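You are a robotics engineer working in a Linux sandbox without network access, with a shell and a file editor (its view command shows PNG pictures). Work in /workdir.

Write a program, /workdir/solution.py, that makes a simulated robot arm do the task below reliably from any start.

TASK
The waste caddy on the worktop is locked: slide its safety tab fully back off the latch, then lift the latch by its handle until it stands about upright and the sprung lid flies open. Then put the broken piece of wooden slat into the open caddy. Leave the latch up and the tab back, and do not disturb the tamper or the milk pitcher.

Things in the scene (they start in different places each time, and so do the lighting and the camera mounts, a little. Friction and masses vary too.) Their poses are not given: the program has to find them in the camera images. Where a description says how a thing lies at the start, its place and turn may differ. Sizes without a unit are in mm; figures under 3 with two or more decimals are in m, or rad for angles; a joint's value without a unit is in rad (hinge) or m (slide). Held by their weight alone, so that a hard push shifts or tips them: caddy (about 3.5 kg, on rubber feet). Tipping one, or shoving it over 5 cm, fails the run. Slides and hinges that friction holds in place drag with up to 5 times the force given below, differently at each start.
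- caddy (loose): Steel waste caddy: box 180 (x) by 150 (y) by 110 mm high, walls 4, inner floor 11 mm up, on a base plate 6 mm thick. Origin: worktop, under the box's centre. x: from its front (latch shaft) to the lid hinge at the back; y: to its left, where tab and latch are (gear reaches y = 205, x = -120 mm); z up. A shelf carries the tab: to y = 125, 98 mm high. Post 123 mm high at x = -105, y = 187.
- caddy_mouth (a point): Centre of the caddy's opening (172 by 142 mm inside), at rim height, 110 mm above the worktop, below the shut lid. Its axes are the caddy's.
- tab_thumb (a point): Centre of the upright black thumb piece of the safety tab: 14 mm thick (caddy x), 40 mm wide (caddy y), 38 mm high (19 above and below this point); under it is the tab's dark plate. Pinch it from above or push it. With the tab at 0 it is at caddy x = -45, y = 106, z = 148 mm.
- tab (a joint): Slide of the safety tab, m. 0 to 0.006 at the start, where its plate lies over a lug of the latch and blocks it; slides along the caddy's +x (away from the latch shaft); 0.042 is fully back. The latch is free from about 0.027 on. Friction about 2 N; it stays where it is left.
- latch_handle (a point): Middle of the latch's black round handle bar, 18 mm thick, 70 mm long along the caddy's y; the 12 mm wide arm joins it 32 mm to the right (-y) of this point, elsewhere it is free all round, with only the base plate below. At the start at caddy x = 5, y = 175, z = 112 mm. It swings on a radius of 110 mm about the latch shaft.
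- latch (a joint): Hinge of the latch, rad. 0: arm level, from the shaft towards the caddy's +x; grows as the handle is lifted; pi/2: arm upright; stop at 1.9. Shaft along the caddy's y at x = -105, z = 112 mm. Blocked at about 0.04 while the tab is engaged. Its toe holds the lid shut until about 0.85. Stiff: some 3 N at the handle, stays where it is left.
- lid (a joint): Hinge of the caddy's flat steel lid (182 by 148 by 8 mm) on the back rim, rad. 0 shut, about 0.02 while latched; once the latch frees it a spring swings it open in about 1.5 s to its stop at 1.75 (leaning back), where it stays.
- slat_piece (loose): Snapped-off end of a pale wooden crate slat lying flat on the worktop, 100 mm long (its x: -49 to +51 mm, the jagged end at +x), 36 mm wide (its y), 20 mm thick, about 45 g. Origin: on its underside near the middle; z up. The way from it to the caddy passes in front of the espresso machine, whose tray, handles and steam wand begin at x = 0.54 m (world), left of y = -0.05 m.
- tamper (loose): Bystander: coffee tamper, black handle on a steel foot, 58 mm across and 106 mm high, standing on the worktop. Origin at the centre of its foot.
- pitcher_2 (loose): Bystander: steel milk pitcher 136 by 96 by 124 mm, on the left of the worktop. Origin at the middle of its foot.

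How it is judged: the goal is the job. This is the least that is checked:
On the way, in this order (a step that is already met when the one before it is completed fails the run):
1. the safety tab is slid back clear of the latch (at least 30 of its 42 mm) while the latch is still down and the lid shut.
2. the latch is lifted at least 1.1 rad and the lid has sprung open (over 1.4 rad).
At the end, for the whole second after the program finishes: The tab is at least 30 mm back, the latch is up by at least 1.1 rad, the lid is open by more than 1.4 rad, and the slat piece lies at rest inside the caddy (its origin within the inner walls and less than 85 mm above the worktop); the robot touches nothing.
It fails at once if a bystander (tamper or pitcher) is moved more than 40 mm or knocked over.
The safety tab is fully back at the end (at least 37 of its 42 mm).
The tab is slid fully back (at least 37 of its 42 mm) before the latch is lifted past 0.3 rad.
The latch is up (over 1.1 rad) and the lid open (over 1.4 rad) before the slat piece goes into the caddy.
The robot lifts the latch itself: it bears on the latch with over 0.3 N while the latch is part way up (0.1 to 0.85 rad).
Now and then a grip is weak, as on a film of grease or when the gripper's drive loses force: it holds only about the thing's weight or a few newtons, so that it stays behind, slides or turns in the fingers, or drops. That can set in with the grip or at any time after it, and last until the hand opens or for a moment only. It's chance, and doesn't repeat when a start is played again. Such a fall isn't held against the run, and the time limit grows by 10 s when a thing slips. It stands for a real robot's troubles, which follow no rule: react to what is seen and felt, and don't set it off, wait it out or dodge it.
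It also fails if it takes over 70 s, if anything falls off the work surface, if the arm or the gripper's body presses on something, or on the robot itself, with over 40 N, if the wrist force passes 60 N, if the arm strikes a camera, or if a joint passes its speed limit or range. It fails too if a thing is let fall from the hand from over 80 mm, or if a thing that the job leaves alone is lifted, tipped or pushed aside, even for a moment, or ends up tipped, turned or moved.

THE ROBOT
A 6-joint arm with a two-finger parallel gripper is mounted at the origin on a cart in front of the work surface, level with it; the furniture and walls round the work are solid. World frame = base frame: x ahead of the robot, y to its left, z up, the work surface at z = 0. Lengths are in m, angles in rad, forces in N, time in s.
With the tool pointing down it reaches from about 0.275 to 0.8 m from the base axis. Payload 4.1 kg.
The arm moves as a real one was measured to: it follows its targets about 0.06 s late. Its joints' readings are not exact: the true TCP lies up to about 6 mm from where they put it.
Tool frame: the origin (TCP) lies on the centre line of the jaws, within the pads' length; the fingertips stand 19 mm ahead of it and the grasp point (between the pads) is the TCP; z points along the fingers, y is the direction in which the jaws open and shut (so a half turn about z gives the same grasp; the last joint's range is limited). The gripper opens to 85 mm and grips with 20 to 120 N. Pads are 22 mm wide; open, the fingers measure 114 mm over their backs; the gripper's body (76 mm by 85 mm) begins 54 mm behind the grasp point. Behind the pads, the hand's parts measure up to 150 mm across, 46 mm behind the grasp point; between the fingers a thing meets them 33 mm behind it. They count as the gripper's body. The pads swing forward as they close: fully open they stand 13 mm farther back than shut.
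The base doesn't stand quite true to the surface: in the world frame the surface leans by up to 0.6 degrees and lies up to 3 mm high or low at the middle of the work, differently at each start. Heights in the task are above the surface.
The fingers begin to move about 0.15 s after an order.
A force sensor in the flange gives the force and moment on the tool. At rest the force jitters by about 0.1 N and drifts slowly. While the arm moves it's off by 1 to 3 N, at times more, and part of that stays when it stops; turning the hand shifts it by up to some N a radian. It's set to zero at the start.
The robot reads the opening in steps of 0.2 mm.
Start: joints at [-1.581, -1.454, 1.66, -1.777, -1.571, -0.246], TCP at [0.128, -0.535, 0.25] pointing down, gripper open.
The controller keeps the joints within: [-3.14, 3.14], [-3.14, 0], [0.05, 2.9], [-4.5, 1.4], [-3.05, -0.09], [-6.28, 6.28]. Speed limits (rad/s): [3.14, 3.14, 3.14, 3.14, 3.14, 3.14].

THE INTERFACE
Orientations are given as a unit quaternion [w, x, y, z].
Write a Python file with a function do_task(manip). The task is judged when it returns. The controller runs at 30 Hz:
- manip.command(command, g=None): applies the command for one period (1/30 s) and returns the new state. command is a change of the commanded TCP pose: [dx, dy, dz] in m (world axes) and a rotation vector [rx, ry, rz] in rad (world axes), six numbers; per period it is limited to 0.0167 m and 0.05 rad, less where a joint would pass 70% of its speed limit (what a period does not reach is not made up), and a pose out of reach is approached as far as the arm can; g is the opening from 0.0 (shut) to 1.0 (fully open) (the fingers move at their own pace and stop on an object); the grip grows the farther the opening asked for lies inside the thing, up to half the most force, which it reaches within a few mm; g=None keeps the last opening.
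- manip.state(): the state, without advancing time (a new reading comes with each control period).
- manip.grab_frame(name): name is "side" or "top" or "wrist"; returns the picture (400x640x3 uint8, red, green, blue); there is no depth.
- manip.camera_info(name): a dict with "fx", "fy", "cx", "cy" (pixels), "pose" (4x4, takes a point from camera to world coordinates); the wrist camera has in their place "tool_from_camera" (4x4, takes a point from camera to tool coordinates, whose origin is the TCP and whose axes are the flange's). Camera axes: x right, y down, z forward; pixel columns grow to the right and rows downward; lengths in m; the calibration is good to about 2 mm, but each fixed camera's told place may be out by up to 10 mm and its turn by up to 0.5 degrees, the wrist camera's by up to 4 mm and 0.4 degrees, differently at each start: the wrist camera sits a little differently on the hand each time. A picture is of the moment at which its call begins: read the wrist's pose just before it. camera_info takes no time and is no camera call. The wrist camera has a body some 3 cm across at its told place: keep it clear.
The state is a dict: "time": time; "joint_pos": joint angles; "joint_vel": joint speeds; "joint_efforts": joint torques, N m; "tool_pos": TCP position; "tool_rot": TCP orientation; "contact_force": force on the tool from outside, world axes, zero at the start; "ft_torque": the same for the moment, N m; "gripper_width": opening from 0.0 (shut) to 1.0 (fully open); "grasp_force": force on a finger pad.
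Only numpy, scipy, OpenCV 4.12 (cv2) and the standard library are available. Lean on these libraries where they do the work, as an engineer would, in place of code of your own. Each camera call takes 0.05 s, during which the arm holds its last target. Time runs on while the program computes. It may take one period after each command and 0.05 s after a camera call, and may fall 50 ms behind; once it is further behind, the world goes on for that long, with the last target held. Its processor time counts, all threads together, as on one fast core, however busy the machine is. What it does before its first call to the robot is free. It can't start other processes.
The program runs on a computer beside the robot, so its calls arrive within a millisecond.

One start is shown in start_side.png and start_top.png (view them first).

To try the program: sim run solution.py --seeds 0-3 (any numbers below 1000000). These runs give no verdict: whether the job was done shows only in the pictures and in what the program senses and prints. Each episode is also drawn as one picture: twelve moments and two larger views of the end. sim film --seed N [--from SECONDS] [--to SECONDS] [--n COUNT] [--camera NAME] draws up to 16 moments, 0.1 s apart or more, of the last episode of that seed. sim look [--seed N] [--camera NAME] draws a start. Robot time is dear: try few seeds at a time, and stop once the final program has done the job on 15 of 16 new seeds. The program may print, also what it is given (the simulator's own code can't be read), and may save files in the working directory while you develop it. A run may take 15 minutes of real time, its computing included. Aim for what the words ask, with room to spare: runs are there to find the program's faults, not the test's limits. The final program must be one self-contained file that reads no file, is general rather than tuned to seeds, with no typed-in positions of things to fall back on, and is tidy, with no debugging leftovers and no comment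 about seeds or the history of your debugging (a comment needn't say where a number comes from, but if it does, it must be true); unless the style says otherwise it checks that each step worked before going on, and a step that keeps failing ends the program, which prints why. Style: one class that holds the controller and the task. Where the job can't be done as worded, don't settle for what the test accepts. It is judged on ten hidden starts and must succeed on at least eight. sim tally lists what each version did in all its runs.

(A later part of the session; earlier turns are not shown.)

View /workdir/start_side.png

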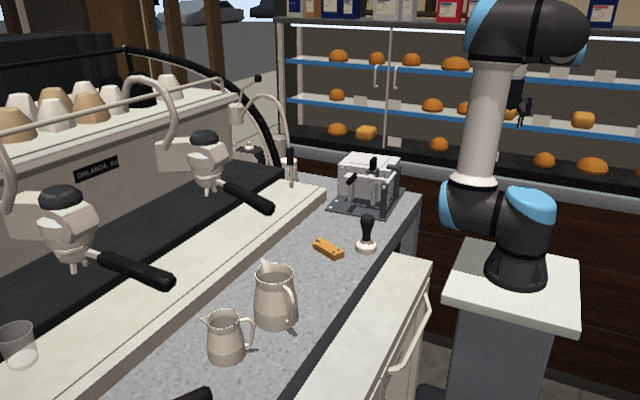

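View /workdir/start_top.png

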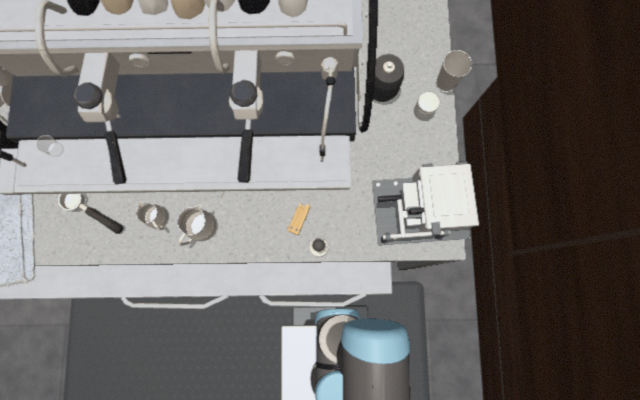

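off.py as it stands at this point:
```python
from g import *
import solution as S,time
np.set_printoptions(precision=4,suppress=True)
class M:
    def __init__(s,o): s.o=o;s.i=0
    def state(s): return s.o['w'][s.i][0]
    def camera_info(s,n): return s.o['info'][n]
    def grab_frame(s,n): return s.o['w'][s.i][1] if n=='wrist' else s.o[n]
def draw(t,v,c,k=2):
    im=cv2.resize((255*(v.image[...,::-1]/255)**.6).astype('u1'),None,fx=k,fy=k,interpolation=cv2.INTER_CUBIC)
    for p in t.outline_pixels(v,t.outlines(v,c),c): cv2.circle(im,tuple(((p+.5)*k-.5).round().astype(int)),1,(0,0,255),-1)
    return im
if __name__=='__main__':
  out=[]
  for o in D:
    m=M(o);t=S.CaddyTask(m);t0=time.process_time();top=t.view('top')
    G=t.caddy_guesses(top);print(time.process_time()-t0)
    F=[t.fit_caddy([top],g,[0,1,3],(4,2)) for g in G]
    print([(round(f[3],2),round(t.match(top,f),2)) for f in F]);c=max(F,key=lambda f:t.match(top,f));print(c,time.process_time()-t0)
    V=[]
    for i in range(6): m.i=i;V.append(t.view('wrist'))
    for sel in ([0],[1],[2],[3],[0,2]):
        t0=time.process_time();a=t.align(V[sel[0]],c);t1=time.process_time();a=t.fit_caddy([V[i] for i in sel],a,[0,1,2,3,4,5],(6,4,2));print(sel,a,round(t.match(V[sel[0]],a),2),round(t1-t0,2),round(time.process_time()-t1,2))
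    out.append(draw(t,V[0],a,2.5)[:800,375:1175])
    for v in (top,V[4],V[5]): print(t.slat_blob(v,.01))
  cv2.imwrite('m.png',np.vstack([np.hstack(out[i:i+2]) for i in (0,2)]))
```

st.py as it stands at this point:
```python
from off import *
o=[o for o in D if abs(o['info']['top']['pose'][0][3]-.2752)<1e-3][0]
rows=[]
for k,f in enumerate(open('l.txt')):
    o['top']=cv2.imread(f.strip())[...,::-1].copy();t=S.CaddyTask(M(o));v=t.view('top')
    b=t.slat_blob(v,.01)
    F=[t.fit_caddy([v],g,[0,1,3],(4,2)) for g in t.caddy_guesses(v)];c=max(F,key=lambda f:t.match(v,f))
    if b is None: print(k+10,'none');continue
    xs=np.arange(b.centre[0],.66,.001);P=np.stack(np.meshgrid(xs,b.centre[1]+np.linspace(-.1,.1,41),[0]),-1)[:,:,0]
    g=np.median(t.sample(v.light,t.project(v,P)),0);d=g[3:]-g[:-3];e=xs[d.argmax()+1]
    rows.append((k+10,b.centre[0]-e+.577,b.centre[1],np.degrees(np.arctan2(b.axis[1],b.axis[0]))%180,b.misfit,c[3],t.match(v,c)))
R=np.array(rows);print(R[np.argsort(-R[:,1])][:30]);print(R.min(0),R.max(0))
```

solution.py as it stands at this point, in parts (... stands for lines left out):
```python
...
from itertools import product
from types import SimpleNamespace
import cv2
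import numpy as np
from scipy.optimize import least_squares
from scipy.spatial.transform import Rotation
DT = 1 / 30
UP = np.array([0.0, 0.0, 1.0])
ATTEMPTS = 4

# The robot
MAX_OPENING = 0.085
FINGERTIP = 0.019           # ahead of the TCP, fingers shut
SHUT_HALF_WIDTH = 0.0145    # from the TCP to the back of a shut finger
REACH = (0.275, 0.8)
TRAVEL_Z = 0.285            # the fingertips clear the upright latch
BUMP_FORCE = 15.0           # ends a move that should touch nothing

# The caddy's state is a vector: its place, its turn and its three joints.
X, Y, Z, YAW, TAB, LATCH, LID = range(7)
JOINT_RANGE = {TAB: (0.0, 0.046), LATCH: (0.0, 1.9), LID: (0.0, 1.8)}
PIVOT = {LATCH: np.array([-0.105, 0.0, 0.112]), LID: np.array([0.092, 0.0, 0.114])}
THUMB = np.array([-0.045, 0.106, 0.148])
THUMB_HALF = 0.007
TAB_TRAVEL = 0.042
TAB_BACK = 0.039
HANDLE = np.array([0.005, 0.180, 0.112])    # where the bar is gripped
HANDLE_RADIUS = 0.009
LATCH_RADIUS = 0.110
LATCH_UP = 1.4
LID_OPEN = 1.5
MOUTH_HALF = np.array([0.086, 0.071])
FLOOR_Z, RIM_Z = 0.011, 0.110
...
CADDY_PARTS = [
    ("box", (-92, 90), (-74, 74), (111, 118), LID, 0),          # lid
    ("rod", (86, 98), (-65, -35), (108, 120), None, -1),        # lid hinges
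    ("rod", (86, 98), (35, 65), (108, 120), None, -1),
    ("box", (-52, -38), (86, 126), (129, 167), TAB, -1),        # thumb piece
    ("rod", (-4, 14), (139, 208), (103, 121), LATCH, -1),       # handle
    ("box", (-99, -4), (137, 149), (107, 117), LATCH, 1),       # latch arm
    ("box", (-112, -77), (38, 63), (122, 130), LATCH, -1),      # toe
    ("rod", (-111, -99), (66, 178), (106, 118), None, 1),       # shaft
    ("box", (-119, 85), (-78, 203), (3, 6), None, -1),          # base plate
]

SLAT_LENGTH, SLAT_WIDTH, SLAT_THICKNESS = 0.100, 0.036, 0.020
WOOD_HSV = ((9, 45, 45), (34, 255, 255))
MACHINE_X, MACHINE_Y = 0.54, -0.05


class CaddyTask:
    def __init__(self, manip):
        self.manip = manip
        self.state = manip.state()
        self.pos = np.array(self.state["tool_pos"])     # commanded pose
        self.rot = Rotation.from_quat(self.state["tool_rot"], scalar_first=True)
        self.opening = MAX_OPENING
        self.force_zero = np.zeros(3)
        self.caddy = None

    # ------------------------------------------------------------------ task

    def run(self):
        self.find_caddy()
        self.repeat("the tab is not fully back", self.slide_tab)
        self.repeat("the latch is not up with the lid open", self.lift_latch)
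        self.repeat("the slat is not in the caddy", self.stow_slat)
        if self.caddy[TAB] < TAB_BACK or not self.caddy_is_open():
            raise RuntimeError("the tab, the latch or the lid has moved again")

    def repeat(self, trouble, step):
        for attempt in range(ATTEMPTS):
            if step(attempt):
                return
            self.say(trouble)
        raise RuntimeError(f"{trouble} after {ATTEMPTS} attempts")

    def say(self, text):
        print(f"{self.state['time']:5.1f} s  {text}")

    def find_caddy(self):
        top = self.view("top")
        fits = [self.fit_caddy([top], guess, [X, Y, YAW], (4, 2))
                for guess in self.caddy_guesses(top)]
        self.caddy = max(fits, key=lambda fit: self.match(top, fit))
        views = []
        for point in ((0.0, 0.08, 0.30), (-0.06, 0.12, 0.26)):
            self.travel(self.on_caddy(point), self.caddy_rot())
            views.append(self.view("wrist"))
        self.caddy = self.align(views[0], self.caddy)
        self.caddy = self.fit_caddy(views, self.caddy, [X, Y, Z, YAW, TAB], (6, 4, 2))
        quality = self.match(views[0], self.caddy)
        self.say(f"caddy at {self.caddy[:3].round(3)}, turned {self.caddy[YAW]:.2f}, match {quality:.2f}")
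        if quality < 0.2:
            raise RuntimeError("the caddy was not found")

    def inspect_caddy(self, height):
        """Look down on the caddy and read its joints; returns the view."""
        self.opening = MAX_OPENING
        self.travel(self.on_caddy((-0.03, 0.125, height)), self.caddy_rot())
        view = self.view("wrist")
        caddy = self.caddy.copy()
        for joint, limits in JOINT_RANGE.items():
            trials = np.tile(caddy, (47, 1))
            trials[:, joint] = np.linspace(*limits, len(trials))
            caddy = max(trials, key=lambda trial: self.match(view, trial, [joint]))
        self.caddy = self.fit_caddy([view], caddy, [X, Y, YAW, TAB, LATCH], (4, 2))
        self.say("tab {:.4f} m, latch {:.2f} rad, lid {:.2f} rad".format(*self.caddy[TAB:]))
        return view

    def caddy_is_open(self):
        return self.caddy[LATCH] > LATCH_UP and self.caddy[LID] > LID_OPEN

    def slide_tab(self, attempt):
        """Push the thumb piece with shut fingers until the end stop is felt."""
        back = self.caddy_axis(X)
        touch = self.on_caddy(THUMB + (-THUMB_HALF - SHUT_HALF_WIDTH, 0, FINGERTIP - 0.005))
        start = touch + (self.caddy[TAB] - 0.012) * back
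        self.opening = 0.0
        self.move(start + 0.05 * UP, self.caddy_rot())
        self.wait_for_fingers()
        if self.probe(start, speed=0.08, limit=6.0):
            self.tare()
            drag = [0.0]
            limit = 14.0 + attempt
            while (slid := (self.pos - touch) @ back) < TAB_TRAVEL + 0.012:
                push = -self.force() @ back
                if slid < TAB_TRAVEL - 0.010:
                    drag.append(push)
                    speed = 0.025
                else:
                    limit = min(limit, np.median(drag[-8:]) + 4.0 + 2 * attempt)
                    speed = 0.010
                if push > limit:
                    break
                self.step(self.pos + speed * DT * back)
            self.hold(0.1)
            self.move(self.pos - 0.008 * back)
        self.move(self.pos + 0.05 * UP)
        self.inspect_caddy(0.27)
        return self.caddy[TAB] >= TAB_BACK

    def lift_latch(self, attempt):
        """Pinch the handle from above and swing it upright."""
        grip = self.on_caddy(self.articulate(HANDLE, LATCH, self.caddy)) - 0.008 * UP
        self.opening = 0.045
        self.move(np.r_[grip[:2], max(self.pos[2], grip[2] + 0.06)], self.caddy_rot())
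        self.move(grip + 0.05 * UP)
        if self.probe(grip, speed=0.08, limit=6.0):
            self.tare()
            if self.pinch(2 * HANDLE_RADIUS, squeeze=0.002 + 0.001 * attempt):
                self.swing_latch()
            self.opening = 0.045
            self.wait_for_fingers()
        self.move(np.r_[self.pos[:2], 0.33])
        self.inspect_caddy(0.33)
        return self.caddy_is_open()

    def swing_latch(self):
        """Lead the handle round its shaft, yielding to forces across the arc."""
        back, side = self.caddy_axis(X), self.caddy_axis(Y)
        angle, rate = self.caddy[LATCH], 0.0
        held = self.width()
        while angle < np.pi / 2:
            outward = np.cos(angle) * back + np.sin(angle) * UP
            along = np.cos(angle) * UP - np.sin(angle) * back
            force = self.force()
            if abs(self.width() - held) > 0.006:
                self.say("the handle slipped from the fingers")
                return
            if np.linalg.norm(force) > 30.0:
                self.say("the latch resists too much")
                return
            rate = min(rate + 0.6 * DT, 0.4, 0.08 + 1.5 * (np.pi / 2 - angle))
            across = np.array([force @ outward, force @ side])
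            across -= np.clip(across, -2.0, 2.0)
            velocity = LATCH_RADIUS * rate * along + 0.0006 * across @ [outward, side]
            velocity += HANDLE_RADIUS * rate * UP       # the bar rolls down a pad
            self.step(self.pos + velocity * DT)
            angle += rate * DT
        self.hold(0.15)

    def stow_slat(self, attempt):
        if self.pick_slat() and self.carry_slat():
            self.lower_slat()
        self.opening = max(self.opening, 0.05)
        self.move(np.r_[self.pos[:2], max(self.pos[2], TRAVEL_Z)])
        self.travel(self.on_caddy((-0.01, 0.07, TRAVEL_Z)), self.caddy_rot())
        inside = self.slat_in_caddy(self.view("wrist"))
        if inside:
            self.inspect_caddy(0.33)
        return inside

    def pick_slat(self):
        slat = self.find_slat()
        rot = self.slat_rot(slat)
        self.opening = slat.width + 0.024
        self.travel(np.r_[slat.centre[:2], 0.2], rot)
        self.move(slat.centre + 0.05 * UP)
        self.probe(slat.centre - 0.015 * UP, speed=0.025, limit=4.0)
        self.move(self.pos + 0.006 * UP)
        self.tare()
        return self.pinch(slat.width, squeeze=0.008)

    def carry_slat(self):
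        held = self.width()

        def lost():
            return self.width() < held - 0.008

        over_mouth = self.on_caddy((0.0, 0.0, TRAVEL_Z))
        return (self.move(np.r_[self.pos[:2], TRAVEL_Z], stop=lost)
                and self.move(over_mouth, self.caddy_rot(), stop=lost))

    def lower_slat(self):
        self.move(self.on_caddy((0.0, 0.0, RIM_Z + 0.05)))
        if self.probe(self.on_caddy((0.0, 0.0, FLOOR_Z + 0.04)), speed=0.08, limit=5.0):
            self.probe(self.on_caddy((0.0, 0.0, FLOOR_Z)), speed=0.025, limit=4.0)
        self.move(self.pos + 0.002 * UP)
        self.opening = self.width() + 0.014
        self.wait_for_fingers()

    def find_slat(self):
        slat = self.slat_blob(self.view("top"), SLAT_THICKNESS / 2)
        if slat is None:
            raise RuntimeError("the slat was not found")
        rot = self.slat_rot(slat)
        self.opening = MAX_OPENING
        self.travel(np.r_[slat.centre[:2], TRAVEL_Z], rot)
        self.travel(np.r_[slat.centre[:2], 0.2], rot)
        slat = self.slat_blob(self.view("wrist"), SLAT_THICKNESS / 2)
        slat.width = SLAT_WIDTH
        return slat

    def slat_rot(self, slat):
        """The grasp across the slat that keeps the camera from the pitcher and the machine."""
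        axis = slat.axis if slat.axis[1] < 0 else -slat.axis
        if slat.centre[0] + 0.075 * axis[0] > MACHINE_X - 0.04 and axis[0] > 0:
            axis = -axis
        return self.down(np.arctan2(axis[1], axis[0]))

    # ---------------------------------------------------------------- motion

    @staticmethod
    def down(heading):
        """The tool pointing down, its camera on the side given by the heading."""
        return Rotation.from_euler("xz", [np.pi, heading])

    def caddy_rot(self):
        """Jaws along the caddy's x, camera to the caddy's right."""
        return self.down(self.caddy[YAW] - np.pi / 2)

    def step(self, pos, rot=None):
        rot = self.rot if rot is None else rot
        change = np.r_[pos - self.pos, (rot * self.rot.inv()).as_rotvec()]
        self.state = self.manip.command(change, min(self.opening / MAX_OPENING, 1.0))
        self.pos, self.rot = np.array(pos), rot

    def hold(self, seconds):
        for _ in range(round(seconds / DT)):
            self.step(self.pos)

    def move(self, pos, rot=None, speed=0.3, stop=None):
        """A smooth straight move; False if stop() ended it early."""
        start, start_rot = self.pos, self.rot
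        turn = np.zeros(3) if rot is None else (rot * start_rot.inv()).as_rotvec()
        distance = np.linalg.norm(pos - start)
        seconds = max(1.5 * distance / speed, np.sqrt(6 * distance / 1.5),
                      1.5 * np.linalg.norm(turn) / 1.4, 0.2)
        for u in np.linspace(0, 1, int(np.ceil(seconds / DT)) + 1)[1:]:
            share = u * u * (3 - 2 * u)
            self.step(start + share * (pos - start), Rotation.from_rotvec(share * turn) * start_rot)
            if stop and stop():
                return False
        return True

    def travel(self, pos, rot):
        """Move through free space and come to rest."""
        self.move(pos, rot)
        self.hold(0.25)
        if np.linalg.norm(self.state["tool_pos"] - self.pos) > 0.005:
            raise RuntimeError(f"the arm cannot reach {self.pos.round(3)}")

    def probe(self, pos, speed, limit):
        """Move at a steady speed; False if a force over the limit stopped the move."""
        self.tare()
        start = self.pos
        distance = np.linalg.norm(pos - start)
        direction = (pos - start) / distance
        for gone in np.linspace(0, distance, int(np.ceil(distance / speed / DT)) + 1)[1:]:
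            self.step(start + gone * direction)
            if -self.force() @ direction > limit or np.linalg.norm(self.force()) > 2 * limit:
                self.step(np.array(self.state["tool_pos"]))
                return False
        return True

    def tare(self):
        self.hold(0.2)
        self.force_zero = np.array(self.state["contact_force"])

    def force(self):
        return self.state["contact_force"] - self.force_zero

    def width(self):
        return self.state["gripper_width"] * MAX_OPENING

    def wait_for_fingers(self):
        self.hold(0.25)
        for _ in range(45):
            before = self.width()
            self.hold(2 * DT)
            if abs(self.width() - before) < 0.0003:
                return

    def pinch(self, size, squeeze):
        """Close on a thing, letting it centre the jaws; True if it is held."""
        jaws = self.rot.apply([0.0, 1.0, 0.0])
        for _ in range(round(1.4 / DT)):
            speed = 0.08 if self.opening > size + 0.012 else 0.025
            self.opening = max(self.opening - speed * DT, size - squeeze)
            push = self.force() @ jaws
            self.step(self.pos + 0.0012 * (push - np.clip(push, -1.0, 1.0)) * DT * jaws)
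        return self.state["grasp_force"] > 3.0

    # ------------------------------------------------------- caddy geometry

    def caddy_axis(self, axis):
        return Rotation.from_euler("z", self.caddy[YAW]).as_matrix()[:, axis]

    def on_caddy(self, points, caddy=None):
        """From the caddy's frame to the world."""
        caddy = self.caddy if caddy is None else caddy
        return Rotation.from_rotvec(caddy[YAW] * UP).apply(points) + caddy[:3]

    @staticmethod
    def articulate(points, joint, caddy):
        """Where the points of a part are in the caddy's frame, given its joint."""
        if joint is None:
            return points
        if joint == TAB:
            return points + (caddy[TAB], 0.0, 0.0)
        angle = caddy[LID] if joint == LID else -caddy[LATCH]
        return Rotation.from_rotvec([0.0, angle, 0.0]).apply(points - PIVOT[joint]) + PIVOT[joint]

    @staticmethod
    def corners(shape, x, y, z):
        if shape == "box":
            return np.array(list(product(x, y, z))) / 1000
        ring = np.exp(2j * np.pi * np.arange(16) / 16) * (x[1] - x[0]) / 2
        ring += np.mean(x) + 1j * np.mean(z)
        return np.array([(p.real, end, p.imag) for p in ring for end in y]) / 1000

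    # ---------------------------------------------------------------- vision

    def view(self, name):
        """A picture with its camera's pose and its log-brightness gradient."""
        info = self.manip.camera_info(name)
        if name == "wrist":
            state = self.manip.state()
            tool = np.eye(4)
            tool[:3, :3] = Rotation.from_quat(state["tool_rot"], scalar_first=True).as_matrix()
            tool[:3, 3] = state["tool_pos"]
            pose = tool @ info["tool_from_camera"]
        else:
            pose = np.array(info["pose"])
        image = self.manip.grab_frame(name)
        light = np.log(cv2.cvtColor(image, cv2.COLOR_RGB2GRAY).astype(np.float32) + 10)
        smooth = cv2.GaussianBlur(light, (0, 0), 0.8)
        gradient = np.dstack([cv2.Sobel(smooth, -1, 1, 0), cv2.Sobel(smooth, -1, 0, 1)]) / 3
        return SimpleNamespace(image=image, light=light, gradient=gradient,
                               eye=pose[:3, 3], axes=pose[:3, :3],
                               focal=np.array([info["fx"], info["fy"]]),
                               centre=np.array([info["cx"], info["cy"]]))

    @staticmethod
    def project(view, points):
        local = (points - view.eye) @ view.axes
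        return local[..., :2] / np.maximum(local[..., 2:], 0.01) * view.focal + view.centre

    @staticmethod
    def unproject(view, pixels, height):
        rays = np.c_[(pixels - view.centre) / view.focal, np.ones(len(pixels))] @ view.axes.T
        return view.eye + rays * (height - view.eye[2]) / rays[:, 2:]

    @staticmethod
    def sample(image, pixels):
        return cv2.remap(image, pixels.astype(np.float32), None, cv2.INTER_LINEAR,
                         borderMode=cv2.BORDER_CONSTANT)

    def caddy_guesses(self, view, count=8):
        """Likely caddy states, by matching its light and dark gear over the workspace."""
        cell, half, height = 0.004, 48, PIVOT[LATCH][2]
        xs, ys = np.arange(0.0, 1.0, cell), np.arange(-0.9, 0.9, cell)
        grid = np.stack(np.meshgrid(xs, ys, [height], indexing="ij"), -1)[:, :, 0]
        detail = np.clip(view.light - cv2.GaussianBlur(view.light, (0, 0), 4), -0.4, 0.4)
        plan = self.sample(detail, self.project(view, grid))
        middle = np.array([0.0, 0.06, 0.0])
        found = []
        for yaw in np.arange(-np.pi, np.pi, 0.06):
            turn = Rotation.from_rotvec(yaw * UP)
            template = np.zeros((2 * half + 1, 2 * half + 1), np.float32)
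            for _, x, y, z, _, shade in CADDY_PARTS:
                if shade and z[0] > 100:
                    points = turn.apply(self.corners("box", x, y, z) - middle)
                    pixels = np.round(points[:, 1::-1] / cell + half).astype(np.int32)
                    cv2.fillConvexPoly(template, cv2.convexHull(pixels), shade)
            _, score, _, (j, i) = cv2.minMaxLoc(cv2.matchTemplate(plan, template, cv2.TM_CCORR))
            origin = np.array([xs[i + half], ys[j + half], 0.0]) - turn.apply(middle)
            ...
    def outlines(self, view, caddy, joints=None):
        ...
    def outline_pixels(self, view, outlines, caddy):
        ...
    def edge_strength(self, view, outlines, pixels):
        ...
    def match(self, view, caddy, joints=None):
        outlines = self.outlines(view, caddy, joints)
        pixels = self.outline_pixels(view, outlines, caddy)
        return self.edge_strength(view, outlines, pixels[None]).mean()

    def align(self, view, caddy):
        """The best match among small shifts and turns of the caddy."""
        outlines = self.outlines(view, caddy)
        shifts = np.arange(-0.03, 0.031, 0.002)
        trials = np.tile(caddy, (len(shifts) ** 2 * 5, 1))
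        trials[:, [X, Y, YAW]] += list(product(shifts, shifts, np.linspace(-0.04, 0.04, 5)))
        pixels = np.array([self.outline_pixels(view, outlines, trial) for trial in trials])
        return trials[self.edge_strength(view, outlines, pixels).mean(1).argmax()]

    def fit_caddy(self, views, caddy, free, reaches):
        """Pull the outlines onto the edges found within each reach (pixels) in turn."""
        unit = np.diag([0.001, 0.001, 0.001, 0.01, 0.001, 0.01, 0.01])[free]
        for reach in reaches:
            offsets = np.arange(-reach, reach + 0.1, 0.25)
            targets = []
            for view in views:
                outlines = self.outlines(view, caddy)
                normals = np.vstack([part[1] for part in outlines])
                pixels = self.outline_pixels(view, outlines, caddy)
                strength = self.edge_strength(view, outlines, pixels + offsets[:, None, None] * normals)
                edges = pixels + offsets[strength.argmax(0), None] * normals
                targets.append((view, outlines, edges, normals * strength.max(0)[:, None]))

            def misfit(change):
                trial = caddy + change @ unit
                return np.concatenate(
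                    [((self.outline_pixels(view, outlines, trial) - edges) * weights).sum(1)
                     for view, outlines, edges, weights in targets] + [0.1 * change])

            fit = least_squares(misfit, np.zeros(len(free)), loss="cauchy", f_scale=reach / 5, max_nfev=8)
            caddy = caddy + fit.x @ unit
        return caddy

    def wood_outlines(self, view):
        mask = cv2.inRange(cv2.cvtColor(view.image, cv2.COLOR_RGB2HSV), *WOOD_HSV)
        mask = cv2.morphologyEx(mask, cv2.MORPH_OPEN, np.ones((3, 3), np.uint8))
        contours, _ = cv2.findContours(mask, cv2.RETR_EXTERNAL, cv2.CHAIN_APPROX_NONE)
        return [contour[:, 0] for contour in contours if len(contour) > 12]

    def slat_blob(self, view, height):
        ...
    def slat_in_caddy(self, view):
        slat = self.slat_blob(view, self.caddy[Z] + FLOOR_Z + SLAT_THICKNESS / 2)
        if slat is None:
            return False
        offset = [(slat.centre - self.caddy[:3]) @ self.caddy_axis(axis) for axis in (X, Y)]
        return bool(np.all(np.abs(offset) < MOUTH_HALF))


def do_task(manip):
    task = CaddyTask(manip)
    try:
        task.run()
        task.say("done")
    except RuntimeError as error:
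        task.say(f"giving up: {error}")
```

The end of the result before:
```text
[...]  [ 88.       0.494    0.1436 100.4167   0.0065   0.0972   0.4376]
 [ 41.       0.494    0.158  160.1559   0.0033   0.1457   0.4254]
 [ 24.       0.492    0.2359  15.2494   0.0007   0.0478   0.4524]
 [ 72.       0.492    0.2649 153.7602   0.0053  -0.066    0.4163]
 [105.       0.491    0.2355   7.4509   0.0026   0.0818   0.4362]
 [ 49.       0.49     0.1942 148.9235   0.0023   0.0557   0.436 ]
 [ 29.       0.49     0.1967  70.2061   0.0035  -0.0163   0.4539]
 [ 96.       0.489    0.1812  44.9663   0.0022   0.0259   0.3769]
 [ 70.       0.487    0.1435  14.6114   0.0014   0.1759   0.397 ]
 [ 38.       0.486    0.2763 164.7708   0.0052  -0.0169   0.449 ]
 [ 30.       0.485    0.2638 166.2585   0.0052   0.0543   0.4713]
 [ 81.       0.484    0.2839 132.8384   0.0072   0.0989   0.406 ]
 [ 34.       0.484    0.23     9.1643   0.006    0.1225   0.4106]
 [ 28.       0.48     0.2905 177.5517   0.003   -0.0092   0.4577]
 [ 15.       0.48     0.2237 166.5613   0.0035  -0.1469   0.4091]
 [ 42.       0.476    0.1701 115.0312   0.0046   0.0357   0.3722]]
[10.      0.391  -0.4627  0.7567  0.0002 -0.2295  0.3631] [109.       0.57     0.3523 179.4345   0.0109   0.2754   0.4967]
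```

```bash
cd /workdir; cat > ed.py <<'E'
s=open('solution.py').read()
def between(a,b,new):
    global s
    i=s.index(a);j=s.index(b,i);s=s[:i]+new+s[j:]
def rep(a,b):
    global s
    assert s.count(a)==1,(a,s.count(a));s=s.replace(a,b)
rep("BUMP_FORCE = 15.0           # ends a move that should touch nothing\n","CLEARANCE = 0.010           # kept between the hand and its surroundings\n")
between("SLAT_LENGTH,","class CaddyTask",'''CADDY_WALLS = [((-90, 90), (-75, 75), (0, 110)), ((-75, 55), (75, 125), (0, 110))]  # box, shelf
OVERVIEW = (-0.05, 0.055, 0.39)     # from here the wrist camera sees all of the open caddy
CLOSE_UP = (-0.05, 0.125, 0.26)     # and from here its gear

SLAT_LENGTH, SLAT_WIDTH, SLAT_THICKNESS = 0.100, 0.036, 0.020
JAW_GAP = 0.020                     # how much wider than the slat the jaws open
WOOD_HSV = ((9, 45, 45), (34, 255, 255))

# Bystanders: the rings (radius, height, shade) they are found by, and the
# cylinders (radius, height) the hand keeps out of.
BYSTANDERS = {
    "tamper": ([(0.018, 0.090, -1), (0.029, 0.012, 0)], [(0.020, 0.106), (0.030, 0.035)]),
    "pitcher": ([(0.037, 0.122, 0), (0.047, 0.020, 0)], [(0.058, 0.124)]),
}
MACHINE_X, MACHINE_Y = 0.54, -0.05  # the espresso machine lies beyond and left of these


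''')
between("        self.caddy = None","    # -----",'''        self.caddy = None
        self.slat = None        # where it was last seen or felt
        self.bystanders = {}
        self.top_offset = None  # what the top camera's places are out by

''')
between("    def run(self)","    def repeat",'''    def run(self):
        top = self.view("top")
        self.find_caddy(top)
        self.find_loose_things(top)
        self.repeat("the tab is not fully back", self.slide_tab)
        self.repeat("the latch is not up with the lid open", self.lift_latch)
        self.repeat("the slat is not in the caddy", self.stow_slat)
        if self.caddy[TAB] < TAB_STILL_BACK or not self.caddy_is_open():
            raise RuntimeError("the tab, the latch or the lid has moved again")

''')
rep("TAB_BACK = 0.039\n","TAB_BACK, TAB_STILL_BACK = 0.0395, 0.037    # as read from close up, and from the overview\n")
rep('''    def find_caddy(self):
        top = self.view("top")
''','''    def find_caddy(self, top):
''')
rep("for point in ((0.0, 0.08, 0.30), (-0.06, 0.12, 0.26)):","for point in ((0.0, 0.08, 0.30), CLOSE_UP):")
between("    def inspect_caddy","    def caddy_is_open",'''    def find_loose_things(self, top):
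        self.slat = self.slat_blob(top, SLAT_THICKNESS / 2)
        if self.slat is None:
            raise RuntimeError("the slat was not found")
        for name, (rings, _) in BYSTANDERS.items():
            self.bystanders[name] = self.find_round_thing(top, rings)

    def inspect_caddy(self, viewpoint, joints):
        """Look down on the caddy and read the given joints; returns the view."""
        self.opening = MAX_OPENING
        self.travel(self.on_caddy(viewpoint), self.caddy_rot())
        view = self.view("wrist")
        caddy = self.fit_caddy([view], self.caddy, [X, Y, YAW], (5, 3), joints=[None])
        for joint in joints:
            trials = np.tile(caddy, (60, 1))
            trials[:, joint] = np.linspace(*JOINT_RANGE[joint], len(trials))
            scores = [self.match(view, trial, [joint]) for trial in trials]
            caddy = trials[np.argmax(scores)]
            if joint == LID and max(scores) < 0.15:
                caddy[LID] = 0.0
            print(joint, np.round(scores[::3], 2), max(scores))
        self.caddy = self.fit_caddy([view], caddy, [X, Y, YAW, *joints], (3, 2))
        self.say("tab {:.4f} m, latch {:.2f} rad, lid {:.2f} rad".format(*self.caddy[TAB:]))
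        return view

''')
rep("LID: (0.0, 1.8)}","LID: (0.8, 1.85)}")
between("        self.move(start + 0.05 * UP, self.caddy_rot())","    def lift_latch",'''        self.move(start + 0.05 * UP, self.caddy_rot())
        self.wait_for_fingers()
        if self.probe(start, speed=0.08, limit=6.0):
            self.tare()
            drag = [0.0]
            limit = 15.0
            while (slid := (self.pos - touch) @ back) < TAB_TRAVEL + 0.012:
                push = -self.force() @ back
                if slid < TAB_TRAVEL - 0.008:
                    drag.append(push)
                    speed = 0.03
                else:
                    limit = min(limit, np.median(drag[-5:]) + 3.5 + 4 * attempt)
                    speed = 0.008
                if push > limit:
                    break
                self.step(self.pos + speed * DT * back)
            self.move(self.pos - 0.008 * back)
        self.move(self.pos + 0.05 * UP)
        self.inspect_caddy(CLOSE_UP, [TAB])
        return self.caddy[TAB] >= TAB_BACK

''')
between("        self.opening = 0.045\n        self.move(np.r_[grip","    def swing_latch",'''        self.opening = 0.052
        self.move(grip + 0.06 * UP, self.caddy_rot())
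        if self.probe(grip, speed=0.07, limit=6.0):
            self.tare()
            if self.pinch(2 * HANDLE_RADIUS, squeeze=0.002 + 0.0005 * attempt):
                self.swing_latch()
            self.opening = 0.052
            self.wait_for_fingers()
        self.rise(0.32)
        self.inspect_caddy(OVERVIEW, [LATCH, LID])
        return self.caddy_is_open()

''')
rep("rate + 0.6 * DT, 0.4, 0.08","rate + 0.8 * DT, 0.5, 0.12")
rep("velocity += HANDLE_RADIUS * rate * UP       #","velocity += 0.7 * HANDLE_RADIUS * rate * UP     #")
between("    def stow_slat","    # ---------------------------------------------------------------- motion",'''    def stow_slat(self, attempt):
        if not self.measure_slat():
            self.search_slat()
            if not self.measure_slat():
                return False
        if not self.slat_is_inside():
            if not (self.pick_slat() and self.carry_slat()):
                self.say("the slat is not in the fingers")
                self.slat.centre[:2] = self.pos[:2]
                self.opening = self.slat.width + JAW_GAP
                self.wait_for_fingers()
                self.rise(TRAVEL_Z)
                return False
            self.lower_slat()
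        self.rise(0.32)
        view = self.inspect_caddy(OVERVIEW, [TAB, LATCH, LID])
        seen = self.slat_blob(view, self.caddy[Z] + FLOOR_Z + SLAT_THICKNESS / 2)
        self.slat = seen or self.slat
        return seen is not None and self.slat_is_inside()

    def slat_is_inside(self):
        offset = (self.slat.centre - self.caddy[:3]) @ self.caddy_axes()
        return bool(np.all(np.abs(offset[:2]) < MOUTH_HALF) and offset[2] < 0.07)

    def search_slat(self):
        """Take the arm out of the top camera's way and look for the slat with it."""
        self.rise(0.34)
        self.travel(self.on_caddy((-0.15, -0.15, 0.34)), self.caddy_rot())
        seen = self.slat_blob(self.view("top"), SLAT_THICKNESS / 2)
        if seen is None:
            raise RuntimeError("the slat is nowhere to be seen")
        self.slat = seen

    def measure_slat(self):
        """Two wrist pictures give the slat's place, height and lie; False if it isn't seen."""
        self.opening = MAX_OPENING
        rot = self.caddy_rot()
        views, blobs = [], []
        centre = self.slat.centre
        for lead in (-0.02, 0.07):
            place = np.r_[min(centre[0], MACHINE_X - 0.03), centre[1] + lead, TRAVEL_Z + 0.01]
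            self.travel(place, rot)
            views.append(self.view("wrist"))
            blobs.append(self.slat_blob(views[-1], centre[2]))
            if blobs[-1] is None:
                return False
            centre = blobs[-1].centre
        rays = [(blob.centre - view.eye) for view, blob in zip(views, blobs)]
        along = np.linalg.lstsq(np.c_[rays[0], -rays[1]], views[1].eye - views[0].eye)[0]
        height = (views[1].eye + along[1] * rays[1])[2]
        print("height", height, blobs)
        slat = self.slat_blob(views[1], height if height > 0.04 else SLAT_THICKNESS / 2)
        if slat is None:
            return False
        flat = slat.width > (SLAT_WIDTH + SLAT_THICKNESS) / 2
        slat.width, slat.height = (SLAT_WIDTH, SLAT_THICKNESS) if flat else (SLAT_THICKNESS, SLAT_WIDTH)
        slat.floor = height - slat.height / 2 if height > 0.04 else 0.0
        if self.top_offset is None:
            self.top_offset = (slat.centre - self.slat.centre)[:2]
        self.slat = slat
        self.say(f"slat at {slat.centre.round(3)}")
        return True

    def pick_slat(self):
        for _ in range(3):
            room, pos, rot = self.best_grasp(self.slat.centre)
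            print("room", room, pos)
            if room >= CLEARANCE:
                break
            self.drag_slat()
            if not self.measure_slat():
                return False
        else:
            raise RuntimeError("there is no room to grip the slat")
        self.opening = self.slat.width + JAW_GAP
        self.touch_down(pos - 0.004 * UP, rot)
        self.move(self.pos + 0.0065 * UP)
        self.tare()
        return self.pinch(self.slat.width, squeeze=0.003)

    def drag_slat(self):
        """Press on a slat that is hemmed in and slide it to where it can be gripped."""
        shift, pos, rot = self.best_drag()
        self.say(f"sliding the slat clear by {shift.round(3)}")
        self.opening = DRAG_OPENING
        if self.touch_down(pos, rot):
            steps = int(np.linalg.norm(shift) / 0.04 / DT)
            for move in [np.zeros(3)] * 8 + [shift / steps] * steps:
                lift = np.clip(0.0003 * (self.force()[2] - 6.0), -0.004, 0.01)
                self.step(self.pos + move + lift * DT * UP)
            self.hold(0.1)
        self.rise(TRAVEL_Z)

    def touch_down(self, pos, rot):
        """Come down from travel height until the fingertips touch, which is expected at pos."""
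        self.move(np.r_[pos[:2], TRAVEL_Z], rot)
        self.move(pos + 0.08 * UP)
        if not self.probe(pos + 0.012 * UP, speed=0.08, limit=6.0):
            self.rise(TRAVEL_Z)
            raise RuntimeError("the hand met something on its way down to the slat")
        return not self.probe(pos - 0.014 * UP, speed=0.012, limit=3.0)

    def carry_slat(self):
        held = self.width()

        def lost():
            return self.width() < held - 0.008

        return (self.move(self.pos + 0.02 * UP, speed=0.06, stop=lost)
                and self.move(np.r_[self.pos[:2], TRAVEL_Z], stop=lost)
                and self.move(self.on_caddy((0.0, 0.0, TRAVEL_Z)), self.caddy_rot(), stop=lost))

    def lower_slat(self):
        """Centre the slat over the mouth, set it on the floor and let go."""
        self.hold(0.15)
        reach = self.slat_reach(self.view("wrist"))
        print("reach", reach)
        level = reach is not None and abs(reach - SLAT_LENGTH / 2) < 0.025
        side = reach - SLAT_LENGTH / 2 if level else 0.0
        rest = self.on_caddy((0.0, np.clip(side, -0.015, 0.015), FLOOR_Z + FINGERTIP + 0.002))
        self.move(rest + 0.13 * UP)
        if self.probe(rest + (0.016 if level else 0.06) * UP, speed=0.08, limit=5.0):
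            self.probe(rest - 0.014 * UP, speed=0.014, limit=3.0)
        self.slat.centre = self.pos.copy()
        if self.pos[2] > self.caddy[Z] + RIM_Z - 0.01:
            raise RuntimeError("the slat does not go through the caddy's mouth")
        self.move(self.pos + 0.001 * UP)
        self.opening = self.slat.width + 0.014
        self.wait_for_fingers()

    # ------------------------------------------------------------- clearance

    def hand_spheres(self, opening):
        """The hand and its camera as rows of x, y, z (tool frame) and radius."""
        finger = opening / 2 + 0.007
        spheres = [(x, side * finger, z, 0.008)
                   for x, side, z in product((-0.004, 0.004), (-1, 1), (0.010, -0.005, -0.020))]
        spheres += [(x, side * y, z, 0.011) for x, side, y, z in product(
            (-0.008, 0.008), (-1, 1), (0.04, max(finger + 0.015, 0.058)), (-0.044, -0.066, -0.088))]
        spheres += [(0.027 * np.cos(a), 0.031 * np.sin(a), z, 0.012)
                    for a, z in product(np.arange(12) * np.pi / 6, (-0.062, -0.11, -0.16))]
        camera = np.array(self.manip.camera_info("wrist")["tool_from_camera"])[:3, 3]
        return np.array(spheres + [(*camera, 0.020)])

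    def room(self, points, radii):
        """The least gap between spheres (..., n, 3) and all that stands on the worktop."""
        def gap(sideways, top):
            return np.hypot(np.maximum(sideways, 0), np.maximum(points[..., 2] - top, 0))

        def outside(places, low, high):
            return np.linalg.norm(places - np.clip(places, low, high), axis=-1)

        gaps = [outside(points[..., :2], (MACHINE_X, MACHINE_Y), np.inf)]
        for name, place in self.bystanders.items():
            distance = np.linalg.norm(points[..., :2] - place - self.top_offset, axis=-1)
            gaps += [gap(distance - radius, top) for radius, top in BYSTANDERS[name][1]]
        local = ((points - self.caddy[:3]) @ self.caddy_axes())[..., :2]
        blocks = [self.corners("box", *walls) for walls in CADDY_WALLS]
        blocks += [self.articulate(self.corners(*part[:4]), part[4], self.caddy)
                   for part in CADDY_PARTS if part[3][1] > 100]
        for block in blocks:
            low, high = block.min(0), block.max(0)
            gaps.append(gap(outside(local, low[:2], high[:2]), high[2]))
        return (np.min(gaps, axis=0) - radii).min(-1)

    def hand_room(self, places, rot, opening):
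        spheres = self.hand_spheres(opening)
        return self.room(places[..., None, :] + rot.apply(spheres[:, :3]), spheres[:, 3])

    def grasps(self, centres):
        """Room (grasp, centre) and poses of the grasps across the slat, were it at each centre."""
        slat = self.slat
        poses = [(shift * slat.axis + (slat.floor + FINGERTIP + 0.002) * UP,
                  self.down(np.arctan2(way * slat.axis[1], way * slat.axis[0])))
                 for shift, way in product((0.0, -0.012, 0.012), (1, -1))]
        rooms = [self.hand_room(centres * (1, 1, 0) + offset, rot, slat.width + JAW_GAP)
                 for offset, rot in poses]
        return np.array(rooms), poses

    def best_grasp(self, centre):
        """Room, place and turn of a clear grasp, near the slat's middle and with little turning."""
        rooms, poses = self.grasps(centre)
        merit = [min(room, 2 * CLEARANCE) - 0.3 * np.linalg.norm(offset[:2])
                 - 0.0005 * (rot * self.caddy_rot().inv()).magnitude() + (room >= CLEARANCE)
                 for room, (offset, rot) in zip(rooms, poses)]
        best = np.argmax(merit)
        return rooms[best], centre * (1, 1, 0) + poses[best][0], poses[best][1]

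    def best_drag(self):
        """The shortest slide that frees the slat, and the pose in which to press on it."""
        slat = self.slat
        heading = np.arctan2(slat.axis[1], slat.axis[0])
        top = np.r_[slat.centre[:2], slat.floor + slat.height]
        presses = []
        for lean, turn in product((0.0, 0.2, -0.2, 0.35, -0.35), np.arange(8) * np.pi / 4):
            rot = self.down(heading + turn) * Rotation.from_euler("y", lean)
            tip = rot.apply((-np.sign(lean) * PAD_HALF_WIDTH, 0.0, FINGERTIP))
            presses.append((top - tip, rot, 0.03 * abs(lean) + 0.005 * abs(np.cos(turn))))
        body = top + np.linspace(-0.035, 0.035, 5)[:, None] * slat.axis - 0.01 * UP
        shares = np.linspace(0, 1, 4)[:, None]
        ways = np.arange(16) * np.pi / 8
        for distance in np.arange(0.03, 0.121, 0.015):
            shifts = distance * np.c_[np.cos(ways), np.sin(ways), 0 * ways]
            rooms = self.grasps(top + shifts)[0].max(0)
            for index in np.argsort(-rooms):
                shift = shifts[index]
                if rooms[index] < 2 * CLEARANCE:
                    break
                if shift[0] < -0.001 and top[0] + shift[0] < MACHINE_X - 0.13:
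                    continue    # too near the worktop's edge
                path = self.room(body + (shares * shift)[:, None], slat.width / 2)
                if path.min() < min(path[0] - 0.002, CLEARANCE):
                    continue
                gaps = [self.hand_room(pos + shares * shift, rot, DRAG_OPENING).min()
                        for pos, rot, _ in presses]
                best = np.argmax([min(gap, 2 * CLEARANCE) - press[2] for gap, press in zip(gaps, presses)])
                if gaps[best] > CLEARANCE / 2:
                    return shift, *presses[best][:2]
        raise RuntimeError("the slat lies where it can be neither gripped nor slid clear")

''')
rep("REACH = (","PAD_HALF_WIDTH = 0.011\nREACH = (")
rep("WOOD_HSV =","DRAG_OPENING = 0.014\nWOOD_HSV =")
rep("    def travel(self",'''    def rise(self, height):
        self.move(np.r_[self.pos[:2], max(self.pos[2], height)])

    def travel(self''')
between("    def caddy_axis(self","    def on_caddy",'''    def caddy_axes(self):
        return Rotation.from_rotvec(self.caddy[YAW] * UP).as_matrix()

''')
rep("back = self.caddy_axis(X)","back = self.caddy_axes()[:, X]")
rep("back, side = self.caddy_axis(X), self.caddy_axis(Y)","back, side, _ = self.caddy_axes().T")
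rep("def fit_caddy(self, views, caddy, free, reaches):","def fit_caddy(self, views, caddy, free, reaches, joints=None):")
rep("                outlines = self.outlines(view, caddy)\n","                outlines = self.outlines(view, caddy, joints)\n")
between("    def wood_outlines","def do_task",'''    def find_round_thing(self, view, rings):
        """Where in front of the machine, left of the caddy, a stack of rings fits best."""
        gear = self.on_caddy((0.0, 0.21, 0.0))[1]
        places = np.array(list(product(np.arange(REACH[0], MACHINE_X, 0.003),
                                       np.arange(gear, 0.6, 0.003), [0.0])))
        angles = np.arange(24) * np.pi / 12
        circle = np.c_[np.cos(angles), np.sin(angles), 0 * angles]
        normals = (circle @ view.axes)[:, :2]
        outlines = [(radius * circle + height * UP, normals, None, shade) for radius, height, shade in rings]
        pixels = self.project(view, places[:, None] + np.vstack([ring[0] for ring in outlines]))
        scores = self.edge_strength(view, outlines, pixels).mean(1)
        return places[scores.argmax(), :2]

    def wood_outlines(self, view):
        mask = cv2.inRange(cv2.cvtColor(view.image, cv2.COLOR_RGB2HSV), *WOOD_HSV)
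        mask = cv2.morphologyEx(mask, cv2.MORPH_OPEN, np.ones((3, 3), np.uint8))
        contours, _ = cv2.findContours(mask, cv2.RETR_EXTERNAL, cv2.CHAIN_APPROX_NONE)
        return [contour[:, 0] for contour in contours if len(contour) > 12]

    def slat_blob(self, view, height):
        """The wood-coloured patch in the work area that is most like the slat, or None."""
        blobs = []
        for contour in self.wood_outlines(view):
            points = (1000 * self.unproject(view, contour, height)[:, :2]).astype(np.float32)
            centre, sides, degrees = cv2.minAreaRect(points)
            angle = np.radians(degrees if sides[0] > sides[1] else degrees + 90)
            width, length = np.sort(sides) / 1000
            centre = np.r_[np.array(centre) / 1000, height]
            hollow = 1 - cv2.contourArea(points) / max(np.prod(sides), 1)
            misfit = abs(np.log(length / SLAT_LENGTH)) + abs(width / SLAT_WIDTH - 1) + hollow
            if (misfit < 1.5 and centre[1] > self.caddy[Y] - 0.1
                    and REACH[0] < np.linalg.norm(centre[:2]) < REACH[1]):
                blobs.append(SimpleNamespace(centre=centre, width=width, misfit=misfit,
                                             axis=np.array([np.cos(angle), np.sin(angle), 0.0])))
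        return min(blobs, key=lambda blob: blob.misfit, default=None)

    def slat_reach(self, view):
        """How far the held slat sticks out on the camera's side, or None if it isn't seen."""
        for contour in sorted(self.wood_outlines(view), key=len, reverse=True):
            points = self.rot.inv().apply(self.unproject(view, contour, self.pos[2]) - self.pos)
            if np.abs(points[:, :2].mean(0)).max() < 0.04:
                return points[:, 0].max() - 0.002
        return None


''')
open('solution.py','w').write(s)
E
python3 ed.py; cat > st.py <<'E'
from off import *
o=[o for o in D if abs(o['info']['top']['pose'][0][3]-.2752)<1e-3][0]
ims=[];nd=0
for k,f in enumerate(open('l.txt')):
    o['top']=cv2.imread(f.strip())[...,::-1].copy();t=S.CaddyTask(M(o));v=t.view('top')
    F=[t.fit_caddy([v],g,[0,1,3],(4,2)) for g in t.caddy_guesses(v,4)];t.caddy=max(F,key=lambda f:t.match(v,f))
    t0=time.process_time();t.find_loose_things(v);t1=time.process_time();b=t.slat
    im=cv2.resize(v.image[...,::-1],None,fx=1,fy=1)
    for p,z,r in [(t.bystanders['tamper'],.09,7),(t.bystanders['pitcher'],.122,13),(b.centre[:2],.01,3)]: cv2.circle(im,tuple(t.project(v,np.r_[p,z]).round().astype(int)),r,(0,0,255),1)
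    ims.append(cv2.putText(im[170:280,150:370].copy(),str(k+10),(0,12),0,.5,(255,0,0)))
    xs=np.arange(b.centre[0]+.035,.66,.001);P=np.stack(np.meshgrid(xs,b.centre[1]+np.linspace(-.1,.1,41),[0]),-1)[:,:,0]
    g=np.median(t.sample(v.light,t.project(v,P)),0);d=g[3:]-g[:-3];e=xs[d.argmax()+1]
    t.top_offset=np.array([.572-e,0]);b.centre[0]+=.572-e;t.caddy[0]+=.572-e;b.width=.036;b.height=.02;b.floor=0;t.caddy[4:]=.042,1.57,1.75
    r=t.best_grasp(b.centre)
    if r[0]<.01:
        nd+=1;t2=time.process_time()
        try: sh,p,rot=t.best_drag();print(k+10,b.centre[:2],round(r[0],3),'drag',sh[:2],rot.apply([0,0,1]),rot.apply([1,0,0]),round(time.process_time()-t2,2),round(t1-t0,2))
        except RuntimeError as e: print(k+10,b.centre,r[0],e,t.bystanders)
print(nd);ims+=[0*ims[0]]*4
cv2.imwrite('m.png',np.vstack([np.hstack(ims[i:i+8]) for i in range(0,104,8)]))
E
python3 st.py
```

View /workdir/m.png

```text
11 [0.497  0.1824] -0.011 drag [-0.06  0.  ] [ 0.3429 -0.0003 -0.9394] [-0.9394  0.0007 -0.3429] 0.04 0.2
12 [0.52   0.2965 0.01  ] -0.012 the slat lies where it can be neither gripped nor slid clear {'tamper': array([0.422, 0.051]), 'pitcher': array([0.479, 0.423])}
18 [0.493  0.2795 0.01  ] 0.0031740121175924847 the slat lies where it can be neither gripped nor slid clear {'tamper': array([0.392 , 0.0543]), 'pitcher': array([0.491 , 0.4053])}
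20 [0.536  0.0821 0.01  ] -0.012 the slat lies where it can be neither gripped nor slid clear {'tamper': array([ 0.5   , -0.0016]), 'pitcher': array([0.464 , 0.4394])}
29 [0.485  0.1967] -0.011 drag [-0.03  0.  ] [ 0.  0. -1.] [-0.9409  0.3386  0.    ] 0.03 0.18
33 [0.498  0.1326] -0.011 drag [-0.045  0.   ] [ 0.3116  0.1431 -0.9394] [-0.8537 -0.392  -0.3429] 0.04 0.23
36 [0.442  0.3139] -0.011 drag [-0.   -0.06] [ 0.1287  0.3178 -0.9394] [-0.3526 -0.8707 -0.3429] 0.04 0.19
37 [0.511  0.1904] -0.012 drag [-0.06  0.  ] [ 0.3323  0.0846 -0.9394] [-0.9104 -0.2317 -0.3429] 0.04 0.17
42 [0.471  0.1701] 0.007 drag [-0.03  0.  ] [-0.  0. -1.] [-0.9061 -0.4231  0.    ] 0.03 0.17
46 [0.404  0.2893] -0.0 drag [-0.   -0.03] [-0.  0. -1.] [-0.2158 -0.9764  0.    ] 0.03 0.2
47 [0.471  0.2814] 0.004 drag [-0.   -0.03] [-0. -0. -1.] [ 0.6708 -0.7416  0.    ] 0.03 0.18
48 [0.495  0.2888 0.01  ] -0.011 the slat lies where it can be neither gripped nor slid clear {'tamper': array([0.377 , 0.0405]), 'pitcher': array([0.446 , 0.4095])}
51 [0.431  0.3523] -0.011 drag [-0.   -0.06] [ 0.0309  0.3415 -0.9394] [-0.0845 -0.9356 -0.3429] 0.04 0.18
53 [0.49   0.1506] -0.011 drag [-0.045  0.   ] [ 0.  0. -1.] [-0.9988  0.0492  0.    ] 0.04 0.19
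54 [0.47   0.3013] 0.001 drag [-0.0277 -0.0115] [ 0.  0. -1.] [-0.7066  0.7076  0.    ] 0.05 0.19
59 [0.505  0.2578] -0.011 drag [-0.045  0.   ] [ 0.3356 -0.0706 -0.9394] [-0.9193  0.1933 -0.3429] 0.04 0.19
62 [0.489  0.2198] -0.011 drag [-0.045  0.   ] [ 0.  0. -1.] [-0.9284  0.3717  0.    ] 0.04 0.18
64 [0.423  0.2892] 0.003 drag [-0.   -0.03] [-0.  0. -1.] [-0.6972 -0.7169 -0.    ] 0.03 0.24
73 [0.467  0.2498] 0.009 drag [-0.03  0.  ] [ 0.  0. -1.] [-0.9368  0.3498  0.    ] 0.03 0.19
79 [0.513  0.3086] -0.012 drag [-0.0693 -0.0287] [ 0.3429 -0.0003 -0.9394] [-0.9394  0.0009 -0.3429] 0.07 0.19
80 [0.451  0.3238] -0.001 drag [-0.0115 -0.0277] [ 0.  0. -1.] [-0.5274  0.8496  0.    ] 0.03 0.19
88 [0.489  0.1436] -0.011 drag [-0.045  0.   ] [-0.  0. -1.] [-0.9835 -0.1808 -0.    ] 0.04 0.24
89 [0.41   0.3314] -0.011 drag [-0.    -0.045] [ 0.1929  0.2835 -0.9394] [-0.5284 -0.7767 -0.3429] 0.04 0.18
96 [0.484  0.1812] 0.007 drag [-0.0277  0.0115] [ 0.  0. -1.] [-1.      0.0006  0.    ] 0.03 0.18
99 [0.426  0.3189] -0.002 drag [-0.0115 -0.0277] [-0.  0. -1.] [-0.0099 -1.      0.    ] 0.03 0.18
108 [0.438  0.3115] -0.011 drag [-0.023  -0.0554] [ 0.0176  0.3424 -0.9394] [-0.0483 -0.9381 -0.3429] 0.05 0.19
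26
```

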